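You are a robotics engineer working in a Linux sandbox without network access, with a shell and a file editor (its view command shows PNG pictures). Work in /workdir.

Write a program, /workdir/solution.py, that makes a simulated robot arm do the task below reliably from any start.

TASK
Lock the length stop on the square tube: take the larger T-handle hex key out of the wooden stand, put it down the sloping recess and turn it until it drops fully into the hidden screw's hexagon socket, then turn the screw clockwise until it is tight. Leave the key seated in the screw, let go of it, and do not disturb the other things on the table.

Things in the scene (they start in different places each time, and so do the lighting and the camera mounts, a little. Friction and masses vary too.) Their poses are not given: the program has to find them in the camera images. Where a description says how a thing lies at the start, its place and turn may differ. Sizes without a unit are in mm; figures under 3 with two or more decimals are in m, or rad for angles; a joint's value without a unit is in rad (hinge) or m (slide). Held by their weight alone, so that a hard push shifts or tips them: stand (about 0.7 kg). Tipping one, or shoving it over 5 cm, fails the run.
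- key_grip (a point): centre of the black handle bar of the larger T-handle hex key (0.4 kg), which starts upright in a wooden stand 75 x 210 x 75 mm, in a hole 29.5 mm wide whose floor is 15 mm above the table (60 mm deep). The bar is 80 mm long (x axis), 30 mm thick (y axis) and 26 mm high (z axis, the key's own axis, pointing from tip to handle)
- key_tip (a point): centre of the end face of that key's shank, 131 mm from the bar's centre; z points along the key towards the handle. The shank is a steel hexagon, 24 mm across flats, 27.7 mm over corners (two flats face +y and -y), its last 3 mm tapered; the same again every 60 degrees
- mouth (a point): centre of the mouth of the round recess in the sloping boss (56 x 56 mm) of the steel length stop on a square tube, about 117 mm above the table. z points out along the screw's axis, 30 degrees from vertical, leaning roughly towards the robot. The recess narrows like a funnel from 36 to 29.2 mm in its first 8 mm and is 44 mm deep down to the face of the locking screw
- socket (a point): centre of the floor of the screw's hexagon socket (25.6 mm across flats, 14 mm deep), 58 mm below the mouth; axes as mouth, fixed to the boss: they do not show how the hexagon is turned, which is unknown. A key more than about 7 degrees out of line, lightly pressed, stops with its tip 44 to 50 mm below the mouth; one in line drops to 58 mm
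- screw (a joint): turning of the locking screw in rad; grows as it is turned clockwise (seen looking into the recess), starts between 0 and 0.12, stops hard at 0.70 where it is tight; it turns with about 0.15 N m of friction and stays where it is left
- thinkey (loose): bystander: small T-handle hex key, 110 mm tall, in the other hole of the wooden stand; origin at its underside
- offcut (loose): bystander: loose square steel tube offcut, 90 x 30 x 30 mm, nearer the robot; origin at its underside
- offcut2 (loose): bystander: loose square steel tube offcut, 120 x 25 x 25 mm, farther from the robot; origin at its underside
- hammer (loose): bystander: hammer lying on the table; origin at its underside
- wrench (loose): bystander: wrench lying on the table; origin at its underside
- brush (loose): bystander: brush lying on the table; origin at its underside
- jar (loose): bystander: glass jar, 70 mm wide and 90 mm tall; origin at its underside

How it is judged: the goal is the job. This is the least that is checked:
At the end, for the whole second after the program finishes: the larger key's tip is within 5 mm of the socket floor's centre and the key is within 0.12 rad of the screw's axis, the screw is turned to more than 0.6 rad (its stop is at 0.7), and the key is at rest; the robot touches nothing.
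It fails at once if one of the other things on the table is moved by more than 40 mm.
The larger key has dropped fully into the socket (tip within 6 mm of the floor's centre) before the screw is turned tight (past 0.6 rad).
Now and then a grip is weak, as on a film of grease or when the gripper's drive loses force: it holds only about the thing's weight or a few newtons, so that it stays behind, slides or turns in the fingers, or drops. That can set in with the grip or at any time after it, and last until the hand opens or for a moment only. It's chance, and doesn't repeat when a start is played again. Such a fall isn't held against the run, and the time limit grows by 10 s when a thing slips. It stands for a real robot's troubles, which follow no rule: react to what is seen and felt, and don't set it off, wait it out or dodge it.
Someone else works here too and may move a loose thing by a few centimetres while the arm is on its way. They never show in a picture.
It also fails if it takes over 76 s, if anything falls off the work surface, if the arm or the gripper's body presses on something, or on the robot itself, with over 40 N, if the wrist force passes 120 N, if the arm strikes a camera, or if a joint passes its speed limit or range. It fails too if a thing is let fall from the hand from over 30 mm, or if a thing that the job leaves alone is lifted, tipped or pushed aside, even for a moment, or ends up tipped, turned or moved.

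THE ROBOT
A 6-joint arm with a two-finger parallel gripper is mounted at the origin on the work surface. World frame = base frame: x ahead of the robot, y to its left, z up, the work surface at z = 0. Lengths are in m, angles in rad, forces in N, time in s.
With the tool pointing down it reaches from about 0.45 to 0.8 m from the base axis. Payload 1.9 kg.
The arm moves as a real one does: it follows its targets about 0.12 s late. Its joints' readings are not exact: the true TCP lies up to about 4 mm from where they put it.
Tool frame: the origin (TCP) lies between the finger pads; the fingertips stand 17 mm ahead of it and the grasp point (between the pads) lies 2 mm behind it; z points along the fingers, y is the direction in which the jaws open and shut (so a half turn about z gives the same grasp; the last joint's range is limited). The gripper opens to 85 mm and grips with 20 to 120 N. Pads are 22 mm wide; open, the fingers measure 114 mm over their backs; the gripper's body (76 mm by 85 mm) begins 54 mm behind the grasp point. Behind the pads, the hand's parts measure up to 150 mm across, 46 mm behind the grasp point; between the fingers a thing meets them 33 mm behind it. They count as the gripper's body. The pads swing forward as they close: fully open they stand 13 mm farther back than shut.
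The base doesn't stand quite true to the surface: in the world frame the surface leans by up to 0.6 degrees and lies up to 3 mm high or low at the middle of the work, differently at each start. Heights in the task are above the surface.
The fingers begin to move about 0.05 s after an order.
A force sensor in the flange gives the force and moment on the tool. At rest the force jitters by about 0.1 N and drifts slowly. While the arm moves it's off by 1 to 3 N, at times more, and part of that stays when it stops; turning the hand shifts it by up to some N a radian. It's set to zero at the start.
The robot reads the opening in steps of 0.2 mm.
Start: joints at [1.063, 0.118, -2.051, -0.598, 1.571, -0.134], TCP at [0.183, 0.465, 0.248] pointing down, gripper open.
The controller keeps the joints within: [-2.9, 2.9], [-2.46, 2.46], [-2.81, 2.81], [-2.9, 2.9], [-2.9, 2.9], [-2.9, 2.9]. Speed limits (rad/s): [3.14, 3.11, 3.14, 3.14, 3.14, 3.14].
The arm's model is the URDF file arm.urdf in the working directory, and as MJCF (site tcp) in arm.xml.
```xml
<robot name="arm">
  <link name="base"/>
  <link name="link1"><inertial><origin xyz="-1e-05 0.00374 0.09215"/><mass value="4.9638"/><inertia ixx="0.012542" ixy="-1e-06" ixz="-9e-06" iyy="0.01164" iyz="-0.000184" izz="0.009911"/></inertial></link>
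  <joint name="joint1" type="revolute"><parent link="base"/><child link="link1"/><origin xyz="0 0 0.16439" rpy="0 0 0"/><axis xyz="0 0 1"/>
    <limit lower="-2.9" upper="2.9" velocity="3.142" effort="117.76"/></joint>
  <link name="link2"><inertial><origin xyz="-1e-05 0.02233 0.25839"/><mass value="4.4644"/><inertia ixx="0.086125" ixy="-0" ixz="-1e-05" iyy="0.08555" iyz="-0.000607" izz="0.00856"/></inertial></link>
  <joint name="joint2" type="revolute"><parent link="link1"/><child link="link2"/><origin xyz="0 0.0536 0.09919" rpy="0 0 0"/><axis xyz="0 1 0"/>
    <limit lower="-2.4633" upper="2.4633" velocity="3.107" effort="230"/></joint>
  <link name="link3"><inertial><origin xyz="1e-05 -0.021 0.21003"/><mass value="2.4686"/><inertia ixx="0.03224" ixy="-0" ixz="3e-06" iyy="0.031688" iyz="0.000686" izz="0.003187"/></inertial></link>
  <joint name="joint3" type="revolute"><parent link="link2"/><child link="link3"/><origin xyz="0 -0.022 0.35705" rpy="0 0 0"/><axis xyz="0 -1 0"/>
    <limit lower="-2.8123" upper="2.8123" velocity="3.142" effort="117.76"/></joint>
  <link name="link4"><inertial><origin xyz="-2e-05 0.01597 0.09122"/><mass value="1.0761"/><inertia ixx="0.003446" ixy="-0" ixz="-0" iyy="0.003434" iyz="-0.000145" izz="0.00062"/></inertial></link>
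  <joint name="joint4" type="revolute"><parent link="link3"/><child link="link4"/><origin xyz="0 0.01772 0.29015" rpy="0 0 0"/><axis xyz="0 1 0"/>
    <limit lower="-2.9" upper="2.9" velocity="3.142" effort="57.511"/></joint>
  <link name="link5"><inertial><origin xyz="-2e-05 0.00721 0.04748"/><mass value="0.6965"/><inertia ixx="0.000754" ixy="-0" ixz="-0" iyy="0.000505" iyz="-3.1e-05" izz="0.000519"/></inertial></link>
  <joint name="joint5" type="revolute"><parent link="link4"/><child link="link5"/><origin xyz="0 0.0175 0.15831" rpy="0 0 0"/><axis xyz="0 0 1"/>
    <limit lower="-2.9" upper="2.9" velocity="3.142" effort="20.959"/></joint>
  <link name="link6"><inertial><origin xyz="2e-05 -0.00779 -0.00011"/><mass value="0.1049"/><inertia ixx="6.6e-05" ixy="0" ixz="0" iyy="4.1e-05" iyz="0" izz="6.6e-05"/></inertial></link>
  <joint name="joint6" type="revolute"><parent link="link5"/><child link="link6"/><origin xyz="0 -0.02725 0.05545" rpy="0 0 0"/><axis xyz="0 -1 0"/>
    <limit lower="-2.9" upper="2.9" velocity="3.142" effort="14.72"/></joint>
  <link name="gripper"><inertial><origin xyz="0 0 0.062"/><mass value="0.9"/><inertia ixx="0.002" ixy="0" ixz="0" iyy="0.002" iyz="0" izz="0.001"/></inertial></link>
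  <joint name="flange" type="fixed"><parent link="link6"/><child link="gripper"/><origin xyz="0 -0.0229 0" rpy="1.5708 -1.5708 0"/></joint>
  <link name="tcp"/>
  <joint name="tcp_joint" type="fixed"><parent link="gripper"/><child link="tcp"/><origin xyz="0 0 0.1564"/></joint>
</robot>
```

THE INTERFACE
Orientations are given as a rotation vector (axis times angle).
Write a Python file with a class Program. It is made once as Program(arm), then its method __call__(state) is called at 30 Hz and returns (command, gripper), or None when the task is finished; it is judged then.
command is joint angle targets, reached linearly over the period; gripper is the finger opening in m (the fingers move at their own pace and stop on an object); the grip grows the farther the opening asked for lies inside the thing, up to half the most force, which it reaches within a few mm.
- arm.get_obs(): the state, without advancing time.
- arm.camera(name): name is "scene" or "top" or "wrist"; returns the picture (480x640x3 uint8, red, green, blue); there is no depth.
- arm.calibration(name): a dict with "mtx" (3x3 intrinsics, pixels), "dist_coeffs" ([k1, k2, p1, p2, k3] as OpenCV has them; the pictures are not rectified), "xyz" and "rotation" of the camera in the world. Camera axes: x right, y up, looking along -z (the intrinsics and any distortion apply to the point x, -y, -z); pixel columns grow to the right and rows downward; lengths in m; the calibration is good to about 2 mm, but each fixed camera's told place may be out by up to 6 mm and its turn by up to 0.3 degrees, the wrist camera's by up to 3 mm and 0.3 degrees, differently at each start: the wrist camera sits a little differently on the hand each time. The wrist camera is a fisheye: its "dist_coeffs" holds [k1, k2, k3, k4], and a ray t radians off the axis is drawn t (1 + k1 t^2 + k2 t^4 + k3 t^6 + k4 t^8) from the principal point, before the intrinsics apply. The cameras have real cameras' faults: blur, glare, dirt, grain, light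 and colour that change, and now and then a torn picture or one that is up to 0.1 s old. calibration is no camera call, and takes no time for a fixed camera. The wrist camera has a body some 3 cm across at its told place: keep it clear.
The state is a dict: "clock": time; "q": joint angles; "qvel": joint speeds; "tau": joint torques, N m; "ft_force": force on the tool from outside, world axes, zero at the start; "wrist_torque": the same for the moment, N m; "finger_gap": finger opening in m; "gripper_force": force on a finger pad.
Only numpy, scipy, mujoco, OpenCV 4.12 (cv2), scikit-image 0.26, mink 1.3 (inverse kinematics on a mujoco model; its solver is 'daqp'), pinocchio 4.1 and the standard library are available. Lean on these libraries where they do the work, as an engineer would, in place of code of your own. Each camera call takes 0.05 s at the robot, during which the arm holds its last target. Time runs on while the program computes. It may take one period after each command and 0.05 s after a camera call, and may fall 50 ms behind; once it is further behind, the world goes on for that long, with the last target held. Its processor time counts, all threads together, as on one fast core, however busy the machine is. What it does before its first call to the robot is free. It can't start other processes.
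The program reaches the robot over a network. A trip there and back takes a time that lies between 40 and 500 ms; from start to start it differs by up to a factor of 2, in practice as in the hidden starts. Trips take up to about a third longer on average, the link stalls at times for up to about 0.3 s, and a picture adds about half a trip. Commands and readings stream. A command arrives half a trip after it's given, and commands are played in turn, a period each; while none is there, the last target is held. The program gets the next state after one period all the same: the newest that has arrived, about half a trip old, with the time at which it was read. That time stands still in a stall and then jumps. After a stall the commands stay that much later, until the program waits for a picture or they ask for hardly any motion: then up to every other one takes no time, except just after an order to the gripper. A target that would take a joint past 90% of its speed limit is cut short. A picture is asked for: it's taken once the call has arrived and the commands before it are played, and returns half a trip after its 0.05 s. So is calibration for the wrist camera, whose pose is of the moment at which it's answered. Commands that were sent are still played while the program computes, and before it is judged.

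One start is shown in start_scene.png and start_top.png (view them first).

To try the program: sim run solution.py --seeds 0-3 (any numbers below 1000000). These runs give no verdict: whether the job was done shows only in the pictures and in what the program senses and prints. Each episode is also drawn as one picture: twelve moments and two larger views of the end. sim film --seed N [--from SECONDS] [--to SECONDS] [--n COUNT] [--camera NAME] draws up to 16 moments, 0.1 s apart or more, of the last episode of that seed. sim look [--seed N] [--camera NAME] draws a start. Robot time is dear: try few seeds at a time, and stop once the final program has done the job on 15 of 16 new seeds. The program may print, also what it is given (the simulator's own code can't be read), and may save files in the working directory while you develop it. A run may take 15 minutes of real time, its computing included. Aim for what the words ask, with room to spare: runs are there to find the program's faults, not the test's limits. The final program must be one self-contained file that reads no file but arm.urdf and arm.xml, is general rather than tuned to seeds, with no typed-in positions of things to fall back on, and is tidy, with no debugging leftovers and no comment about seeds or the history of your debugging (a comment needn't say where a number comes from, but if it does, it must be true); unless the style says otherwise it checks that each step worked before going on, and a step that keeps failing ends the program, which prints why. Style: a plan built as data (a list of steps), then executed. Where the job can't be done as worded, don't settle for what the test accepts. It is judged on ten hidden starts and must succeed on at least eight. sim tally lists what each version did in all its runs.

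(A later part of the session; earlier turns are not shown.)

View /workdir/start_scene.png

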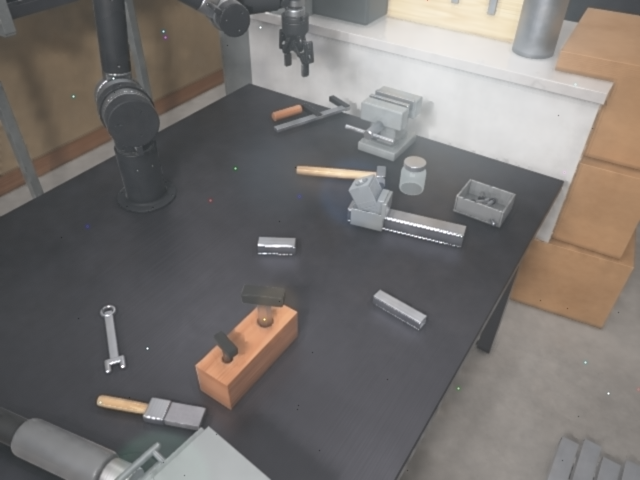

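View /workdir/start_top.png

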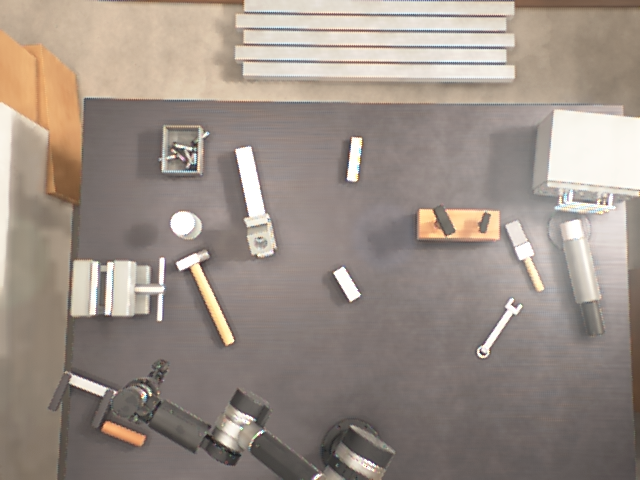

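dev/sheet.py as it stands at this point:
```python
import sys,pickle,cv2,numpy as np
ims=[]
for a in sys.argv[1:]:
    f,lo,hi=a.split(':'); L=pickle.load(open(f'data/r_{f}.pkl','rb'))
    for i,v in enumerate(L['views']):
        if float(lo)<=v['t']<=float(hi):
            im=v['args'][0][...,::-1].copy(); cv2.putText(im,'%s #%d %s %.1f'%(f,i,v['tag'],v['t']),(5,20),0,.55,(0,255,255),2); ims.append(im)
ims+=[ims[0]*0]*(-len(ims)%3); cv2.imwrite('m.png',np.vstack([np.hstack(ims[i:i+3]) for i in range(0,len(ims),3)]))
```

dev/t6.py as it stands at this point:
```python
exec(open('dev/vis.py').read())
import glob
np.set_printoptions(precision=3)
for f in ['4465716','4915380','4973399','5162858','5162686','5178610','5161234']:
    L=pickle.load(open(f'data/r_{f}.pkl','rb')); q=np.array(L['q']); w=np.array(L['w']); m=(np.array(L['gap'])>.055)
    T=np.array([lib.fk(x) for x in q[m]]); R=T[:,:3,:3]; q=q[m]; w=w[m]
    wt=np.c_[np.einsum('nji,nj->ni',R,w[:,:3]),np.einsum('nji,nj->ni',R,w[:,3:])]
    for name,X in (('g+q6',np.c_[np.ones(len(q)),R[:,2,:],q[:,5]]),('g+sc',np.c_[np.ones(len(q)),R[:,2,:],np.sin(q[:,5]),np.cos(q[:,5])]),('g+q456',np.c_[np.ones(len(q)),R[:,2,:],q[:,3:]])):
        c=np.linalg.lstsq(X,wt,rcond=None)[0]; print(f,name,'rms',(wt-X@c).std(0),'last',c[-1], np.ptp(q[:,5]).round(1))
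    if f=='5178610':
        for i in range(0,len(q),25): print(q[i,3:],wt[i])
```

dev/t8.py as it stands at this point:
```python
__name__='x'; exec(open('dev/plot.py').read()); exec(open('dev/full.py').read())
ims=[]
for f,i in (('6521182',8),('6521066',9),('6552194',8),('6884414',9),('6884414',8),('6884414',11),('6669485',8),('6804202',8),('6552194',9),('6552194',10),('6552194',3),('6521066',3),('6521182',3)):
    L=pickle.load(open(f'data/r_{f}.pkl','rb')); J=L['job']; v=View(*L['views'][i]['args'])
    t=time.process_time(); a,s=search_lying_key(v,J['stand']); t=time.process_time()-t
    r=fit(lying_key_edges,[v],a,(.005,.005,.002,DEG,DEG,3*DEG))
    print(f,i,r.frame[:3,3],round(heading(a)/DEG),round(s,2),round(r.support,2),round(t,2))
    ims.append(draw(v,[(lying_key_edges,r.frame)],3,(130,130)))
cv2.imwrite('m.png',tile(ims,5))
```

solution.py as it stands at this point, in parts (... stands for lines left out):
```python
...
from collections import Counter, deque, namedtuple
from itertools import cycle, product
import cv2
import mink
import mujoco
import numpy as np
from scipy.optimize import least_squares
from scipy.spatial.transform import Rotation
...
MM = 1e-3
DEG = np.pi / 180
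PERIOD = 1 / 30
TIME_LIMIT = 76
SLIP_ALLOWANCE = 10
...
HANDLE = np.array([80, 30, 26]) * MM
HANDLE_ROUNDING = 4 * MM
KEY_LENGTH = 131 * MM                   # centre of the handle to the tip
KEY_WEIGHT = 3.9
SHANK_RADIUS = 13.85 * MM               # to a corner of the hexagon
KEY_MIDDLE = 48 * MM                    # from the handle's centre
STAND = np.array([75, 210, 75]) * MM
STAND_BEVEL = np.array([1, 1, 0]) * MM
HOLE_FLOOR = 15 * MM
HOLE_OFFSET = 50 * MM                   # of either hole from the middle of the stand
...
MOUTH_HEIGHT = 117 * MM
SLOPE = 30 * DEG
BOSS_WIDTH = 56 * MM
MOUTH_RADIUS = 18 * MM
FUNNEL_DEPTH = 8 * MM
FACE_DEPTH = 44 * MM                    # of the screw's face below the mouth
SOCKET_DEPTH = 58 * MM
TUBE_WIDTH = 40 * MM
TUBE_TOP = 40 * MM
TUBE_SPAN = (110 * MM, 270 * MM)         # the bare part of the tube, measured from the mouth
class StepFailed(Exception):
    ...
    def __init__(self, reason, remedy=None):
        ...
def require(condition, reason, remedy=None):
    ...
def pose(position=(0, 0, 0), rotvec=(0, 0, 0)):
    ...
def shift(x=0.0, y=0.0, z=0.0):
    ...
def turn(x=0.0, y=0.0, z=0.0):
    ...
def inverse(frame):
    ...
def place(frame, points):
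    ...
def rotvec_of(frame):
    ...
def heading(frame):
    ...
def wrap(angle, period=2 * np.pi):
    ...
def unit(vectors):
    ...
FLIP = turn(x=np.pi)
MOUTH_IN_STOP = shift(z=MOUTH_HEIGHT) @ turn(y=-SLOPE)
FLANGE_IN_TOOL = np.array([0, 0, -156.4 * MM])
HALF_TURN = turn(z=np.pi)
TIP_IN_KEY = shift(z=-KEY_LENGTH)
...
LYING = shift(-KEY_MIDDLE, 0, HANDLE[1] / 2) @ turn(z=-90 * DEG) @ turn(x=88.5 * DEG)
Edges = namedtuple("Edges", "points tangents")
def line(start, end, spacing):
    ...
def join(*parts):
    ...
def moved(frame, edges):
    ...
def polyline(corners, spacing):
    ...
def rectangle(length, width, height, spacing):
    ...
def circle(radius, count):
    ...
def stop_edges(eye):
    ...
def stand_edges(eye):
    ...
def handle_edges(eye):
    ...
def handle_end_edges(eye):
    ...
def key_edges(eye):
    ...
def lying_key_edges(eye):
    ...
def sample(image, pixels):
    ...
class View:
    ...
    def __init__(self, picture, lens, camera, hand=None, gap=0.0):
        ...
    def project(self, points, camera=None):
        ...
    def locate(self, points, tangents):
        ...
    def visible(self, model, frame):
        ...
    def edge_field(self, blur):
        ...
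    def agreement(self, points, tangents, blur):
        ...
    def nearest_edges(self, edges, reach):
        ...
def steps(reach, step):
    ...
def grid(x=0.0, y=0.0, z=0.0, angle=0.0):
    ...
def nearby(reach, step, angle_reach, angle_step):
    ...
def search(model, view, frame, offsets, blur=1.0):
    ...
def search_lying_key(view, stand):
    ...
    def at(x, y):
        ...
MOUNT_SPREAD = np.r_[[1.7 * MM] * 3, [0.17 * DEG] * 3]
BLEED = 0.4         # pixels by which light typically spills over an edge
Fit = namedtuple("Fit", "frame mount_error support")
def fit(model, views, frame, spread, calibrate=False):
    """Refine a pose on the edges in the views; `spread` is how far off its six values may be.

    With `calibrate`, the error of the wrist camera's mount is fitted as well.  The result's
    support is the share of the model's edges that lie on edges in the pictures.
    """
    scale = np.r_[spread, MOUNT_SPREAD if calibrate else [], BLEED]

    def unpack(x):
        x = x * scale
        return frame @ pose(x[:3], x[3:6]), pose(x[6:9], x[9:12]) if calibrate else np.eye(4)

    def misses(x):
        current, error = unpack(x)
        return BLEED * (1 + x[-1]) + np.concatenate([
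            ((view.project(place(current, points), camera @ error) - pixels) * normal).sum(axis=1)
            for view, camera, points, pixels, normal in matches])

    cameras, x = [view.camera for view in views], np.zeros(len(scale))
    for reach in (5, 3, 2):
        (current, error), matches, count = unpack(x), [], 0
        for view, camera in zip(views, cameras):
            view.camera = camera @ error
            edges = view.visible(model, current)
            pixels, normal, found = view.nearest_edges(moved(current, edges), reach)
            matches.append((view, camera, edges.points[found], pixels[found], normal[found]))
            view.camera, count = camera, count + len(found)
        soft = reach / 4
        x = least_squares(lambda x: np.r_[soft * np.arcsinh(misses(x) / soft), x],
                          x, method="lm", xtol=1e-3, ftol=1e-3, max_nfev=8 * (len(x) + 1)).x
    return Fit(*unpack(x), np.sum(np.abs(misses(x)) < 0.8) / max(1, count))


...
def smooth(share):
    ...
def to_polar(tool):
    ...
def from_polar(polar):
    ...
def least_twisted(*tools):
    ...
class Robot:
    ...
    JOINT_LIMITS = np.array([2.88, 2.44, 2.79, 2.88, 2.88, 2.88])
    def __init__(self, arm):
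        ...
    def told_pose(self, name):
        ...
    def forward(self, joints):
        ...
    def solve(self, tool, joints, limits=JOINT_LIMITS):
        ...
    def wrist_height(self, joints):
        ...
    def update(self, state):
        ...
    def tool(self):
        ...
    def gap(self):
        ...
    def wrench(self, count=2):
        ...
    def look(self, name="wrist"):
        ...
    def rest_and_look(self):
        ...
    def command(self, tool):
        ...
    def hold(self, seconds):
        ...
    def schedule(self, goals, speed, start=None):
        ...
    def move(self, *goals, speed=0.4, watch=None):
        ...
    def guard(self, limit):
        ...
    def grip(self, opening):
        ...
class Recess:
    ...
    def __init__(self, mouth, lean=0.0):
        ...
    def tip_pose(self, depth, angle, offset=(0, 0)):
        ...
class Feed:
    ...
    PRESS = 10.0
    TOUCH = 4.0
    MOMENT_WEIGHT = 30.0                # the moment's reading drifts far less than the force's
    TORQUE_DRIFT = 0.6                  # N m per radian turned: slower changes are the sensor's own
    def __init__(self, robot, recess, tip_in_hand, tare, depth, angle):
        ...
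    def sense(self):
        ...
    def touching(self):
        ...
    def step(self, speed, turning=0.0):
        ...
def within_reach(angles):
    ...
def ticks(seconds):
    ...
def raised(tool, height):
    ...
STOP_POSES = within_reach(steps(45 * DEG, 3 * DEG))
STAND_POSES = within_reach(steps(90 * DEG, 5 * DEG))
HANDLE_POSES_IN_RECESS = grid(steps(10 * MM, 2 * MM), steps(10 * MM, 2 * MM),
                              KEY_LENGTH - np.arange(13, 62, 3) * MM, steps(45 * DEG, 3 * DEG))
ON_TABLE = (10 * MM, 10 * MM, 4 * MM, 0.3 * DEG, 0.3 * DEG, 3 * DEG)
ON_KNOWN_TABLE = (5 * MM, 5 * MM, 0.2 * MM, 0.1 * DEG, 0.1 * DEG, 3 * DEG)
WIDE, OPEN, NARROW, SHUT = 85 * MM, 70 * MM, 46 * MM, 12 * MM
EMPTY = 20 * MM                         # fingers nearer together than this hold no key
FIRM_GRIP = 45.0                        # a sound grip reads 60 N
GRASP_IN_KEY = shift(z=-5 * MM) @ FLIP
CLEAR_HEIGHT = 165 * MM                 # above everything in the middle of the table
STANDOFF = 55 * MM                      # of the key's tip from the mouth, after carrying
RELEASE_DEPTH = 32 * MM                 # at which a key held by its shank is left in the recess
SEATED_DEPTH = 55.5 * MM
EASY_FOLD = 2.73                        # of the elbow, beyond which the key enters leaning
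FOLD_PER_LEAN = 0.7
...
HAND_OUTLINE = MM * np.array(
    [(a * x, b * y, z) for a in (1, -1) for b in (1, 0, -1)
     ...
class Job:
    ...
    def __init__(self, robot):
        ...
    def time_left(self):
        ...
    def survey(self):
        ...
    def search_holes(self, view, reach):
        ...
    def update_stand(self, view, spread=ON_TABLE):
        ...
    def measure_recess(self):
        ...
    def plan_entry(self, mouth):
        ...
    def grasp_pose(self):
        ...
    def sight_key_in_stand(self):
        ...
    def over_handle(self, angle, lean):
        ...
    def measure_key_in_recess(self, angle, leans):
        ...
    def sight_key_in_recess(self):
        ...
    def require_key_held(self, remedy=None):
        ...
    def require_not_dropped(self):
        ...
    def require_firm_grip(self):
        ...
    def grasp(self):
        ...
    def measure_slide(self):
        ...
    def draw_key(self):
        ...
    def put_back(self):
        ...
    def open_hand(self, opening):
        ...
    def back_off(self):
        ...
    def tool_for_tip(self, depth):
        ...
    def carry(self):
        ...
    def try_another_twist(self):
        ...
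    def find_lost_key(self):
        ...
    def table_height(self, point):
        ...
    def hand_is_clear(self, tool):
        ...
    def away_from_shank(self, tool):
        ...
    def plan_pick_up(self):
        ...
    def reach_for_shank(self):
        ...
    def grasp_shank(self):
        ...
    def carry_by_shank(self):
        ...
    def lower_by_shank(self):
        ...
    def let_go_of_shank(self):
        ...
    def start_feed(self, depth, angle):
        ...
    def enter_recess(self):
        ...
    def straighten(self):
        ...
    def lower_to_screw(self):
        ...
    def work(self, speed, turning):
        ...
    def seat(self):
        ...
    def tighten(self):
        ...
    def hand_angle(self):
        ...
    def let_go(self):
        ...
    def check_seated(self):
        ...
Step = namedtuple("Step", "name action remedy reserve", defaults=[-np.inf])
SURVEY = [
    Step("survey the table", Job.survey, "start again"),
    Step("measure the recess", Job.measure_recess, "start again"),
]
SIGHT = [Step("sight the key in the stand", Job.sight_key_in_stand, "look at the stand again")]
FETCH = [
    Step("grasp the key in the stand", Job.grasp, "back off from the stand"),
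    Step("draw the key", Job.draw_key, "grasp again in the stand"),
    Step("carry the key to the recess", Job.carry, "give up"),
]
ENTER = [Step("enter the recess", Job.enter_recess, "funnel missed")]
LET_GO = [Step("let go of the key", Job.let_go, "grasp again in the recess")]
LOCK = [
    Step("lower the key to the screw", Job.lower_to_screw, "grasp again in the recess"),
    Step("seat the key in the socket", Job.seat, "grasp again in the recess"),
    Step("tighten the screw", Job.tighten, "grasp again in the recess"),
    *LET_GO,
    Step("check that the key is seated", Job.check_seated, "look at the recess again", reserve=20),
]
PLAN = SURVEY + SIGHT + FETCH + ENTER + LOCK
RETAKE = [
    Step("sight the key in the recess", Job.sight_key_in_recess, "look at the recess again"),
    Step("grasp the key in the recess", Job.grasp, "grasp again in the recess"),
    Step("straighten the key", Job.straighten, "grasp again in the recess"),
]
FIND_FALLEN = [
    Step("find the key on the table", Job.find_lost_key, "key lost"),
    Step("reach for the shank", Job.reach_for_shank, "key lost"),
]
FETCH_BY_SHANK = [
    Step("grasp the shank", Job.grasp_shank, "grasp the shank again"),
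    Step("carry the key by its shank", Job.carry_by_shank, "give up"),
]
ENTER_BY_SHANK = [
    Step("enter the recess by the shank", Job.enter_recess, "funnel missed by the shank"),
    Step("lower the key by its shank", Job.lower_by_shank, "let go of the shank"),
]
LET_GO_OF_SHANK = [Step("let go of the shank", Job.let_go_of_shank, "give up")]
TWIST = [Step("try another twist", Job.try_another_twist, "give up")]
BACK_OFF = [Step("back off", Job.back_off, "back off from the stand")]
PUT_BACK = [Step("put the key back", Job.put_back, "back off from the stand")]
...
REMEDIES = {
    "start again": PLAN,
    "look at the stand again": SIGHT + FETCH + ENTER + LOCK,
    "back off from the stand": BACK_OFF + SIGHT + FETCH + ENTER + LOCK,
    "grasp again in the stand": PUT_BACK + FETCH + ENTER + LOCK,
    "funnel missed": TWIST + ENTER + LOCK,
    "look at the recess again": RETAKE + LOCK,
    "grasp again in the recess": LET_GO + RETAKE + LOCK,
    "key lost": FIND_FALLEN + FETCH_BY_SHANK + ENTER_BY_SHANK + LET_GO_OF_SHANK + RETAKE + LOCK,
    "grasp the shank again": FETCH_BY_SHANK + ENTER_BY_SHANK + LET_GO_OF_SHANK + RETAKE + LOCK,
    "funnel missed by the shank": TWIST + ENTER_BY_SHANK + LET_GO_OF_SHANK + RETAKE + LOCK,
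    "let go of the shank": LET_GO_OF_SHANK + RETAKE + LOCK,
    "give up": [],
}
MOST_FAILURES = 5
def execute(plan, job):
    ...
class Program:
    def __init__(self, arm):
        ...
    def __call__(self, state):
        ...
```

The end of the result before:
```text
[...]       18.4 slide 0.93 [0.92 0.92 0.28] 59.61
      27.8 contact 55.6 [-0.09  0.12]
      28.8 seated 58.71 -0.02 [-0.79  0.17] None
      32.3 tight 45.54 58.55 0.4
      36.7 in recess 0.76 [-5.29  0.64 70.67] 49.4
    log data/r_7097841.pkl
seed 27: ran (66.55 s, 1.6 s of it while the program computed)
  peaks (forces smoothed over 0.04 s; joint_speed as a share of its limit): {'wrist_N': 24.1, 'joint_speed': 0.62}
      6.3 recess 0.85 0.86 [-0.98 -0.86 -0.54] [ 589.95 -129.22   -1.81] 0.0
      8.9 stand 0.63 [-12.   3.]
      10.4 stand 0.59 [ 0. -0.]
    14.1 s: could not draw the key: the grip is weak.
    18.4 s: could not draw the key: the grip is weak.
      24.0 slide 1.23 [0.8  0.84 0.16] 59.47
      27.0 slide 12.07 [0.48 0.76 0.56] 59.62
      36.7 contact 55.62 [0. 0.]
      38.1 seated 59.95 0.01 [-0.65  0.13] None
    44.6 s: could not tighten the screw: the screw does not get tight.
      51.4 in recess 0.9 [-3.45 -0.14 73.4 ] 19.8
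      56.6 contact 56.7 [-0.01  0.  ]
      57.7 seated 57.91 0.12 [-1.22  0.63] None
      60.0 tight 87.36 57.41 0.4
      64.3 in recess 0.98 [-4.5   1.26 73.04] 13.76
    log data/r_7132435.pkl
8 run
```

```bash
cd /workdir; python - <<'E'
import pickle,cv2,numpy as np
ims=[]
for f,sel in (('7037289',lambda v:v['tag'].startswith('sight')),('7059723',lambda v:v['tag'].startswith('sight')),('7083275',lambda v:v['tag'][:4] in('draw','carr')),('7132435',lambda v:v['tag'][:4] in('draw','carr'))):
    L=pickle.load(open(f'data/r_{f}.pkl','rb'))
    for i,v in [(i,v) for i,v in enumerate(L['views']) if sel(v)][:4 if f=='7059723' else 2]:
        im=v['args'][0][130:350,210:450,::-1]
        if v['tag'][:4]=='carr': im=(255*(im/im.max())**.55).astype(np.uint8)
        im=cv2.resize(im,None,fx=2,fy=2,interpolation=cv2.INTER_CUBIC); cv2.putText(im,'%s #%d %s'%(f,i,v['tag'][:5]),(5,20),0,.55,(0,255,255),2); ims.append(im)
ims+=[ims[0]*0]*(-len(ims)%4); cv2.imwrite('m.png',np.vstack([np.hstack(ims[i:i+4]) for i in range(0,len(ims),4)]))
E
```

View /workdir/m.png

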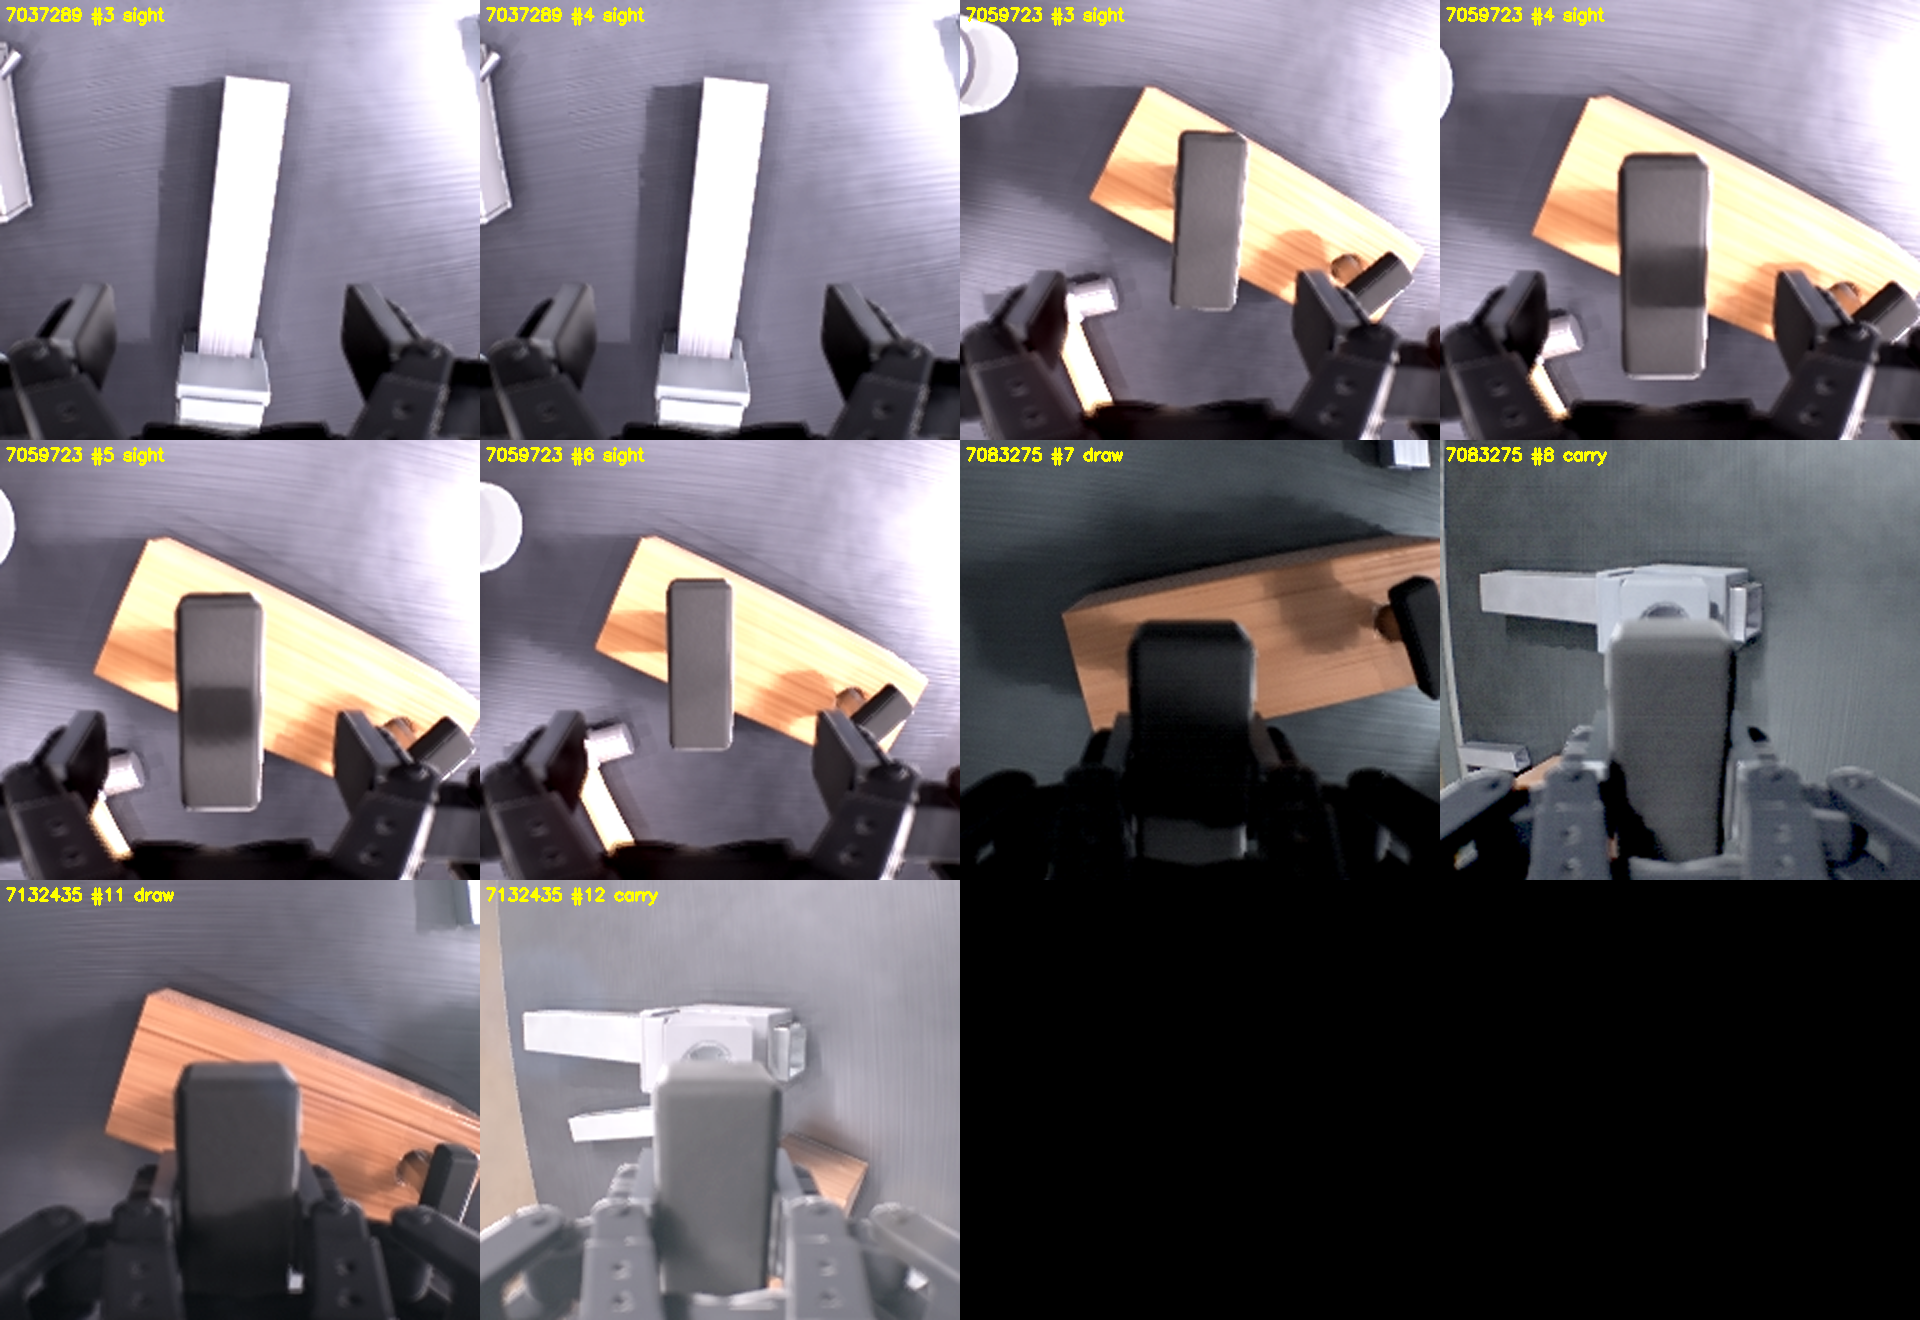

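```bash
cd /workdir; cat > dev/t10.py <<'E'
exec(open('dev/vis.py').read()); exec(open('dev/full.py').read().replace("    return Fit(*unpack","    print('   bleed',round(BLEED*(1+x[-1]),2),end='')\n    return Fit(*unpack"))
np.set_printoptions(precision=1); ims=[]
L=pickle.load(open('data/r_7059723.pkl','rb')); J=L['job']; print(J['stop'][:3,3]*1e3)
for i in (3,4,5,6):
    v=View(*L['views'][i]['args']); S=fit(stand_edges,[v],J['stand'],ON_TABLE); print(S.frame[:3,3]*1e3,S.support)
    k,sc=search(handle_edges,v,S.frame@shift(0,.05,.146),nearby(.004,.002,np.pi/2,3*DEG))
    for sz in (.003,.001):
        r=fit(handle_edges,[v],k,(.004,.004,sz,.3*DEG,.3*DEG,3*DEG)); print('  key',round(sc,2),r.frame[:3,3]*1e3,r.support)
    ims.append(draw(v,[(handle_edges,r.frame),(stand_edges,S.frame)],4,(120,140)))
cv2.imwrite('m.png',tile(ims,4))
E
python dev/t10.py
```

View /workdir/m.png

```text
[ 560.5 -234.3   -2.6]
   bleed 0.31[543.3 238.5   8.2] 0.8043478260869565
   bleed 0.87  key 0.7 [557.8 285.9 147.8] 0.9594594594594594
   bleed 1.06  key 0.7 [558.4 286.5 153.5] 0.8513513513513513
   bleed 0.35[546.1 235.7  14.4] 0.8478260869565217
   bleed 1.12  key 0.7 [558.  285.3 149.9] 0.9552238805970149
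   bleed 0.87  key 0.7 [559.6 286.6 160.3] 0.4925373134328358
   bleed 0.69[545.8 236.6  12.5] 0.8260869565217391
   bleed 1.02  key 0.74 [558.  286.  147.4] 0.972972972972973
   bleed 0.9  key 0.74 [559.2 286.7 158.5] 0.5074626865671642
   bleed 0.66[544.6 236.7  12.3] 0.8297872340425532
   bleed 0.8  key 0.77 [557.8 285.7 149.2] 1.0
   bleed 1.37  key 0.77 [559.1 285.9 157.7] 0.6891891891891891
```

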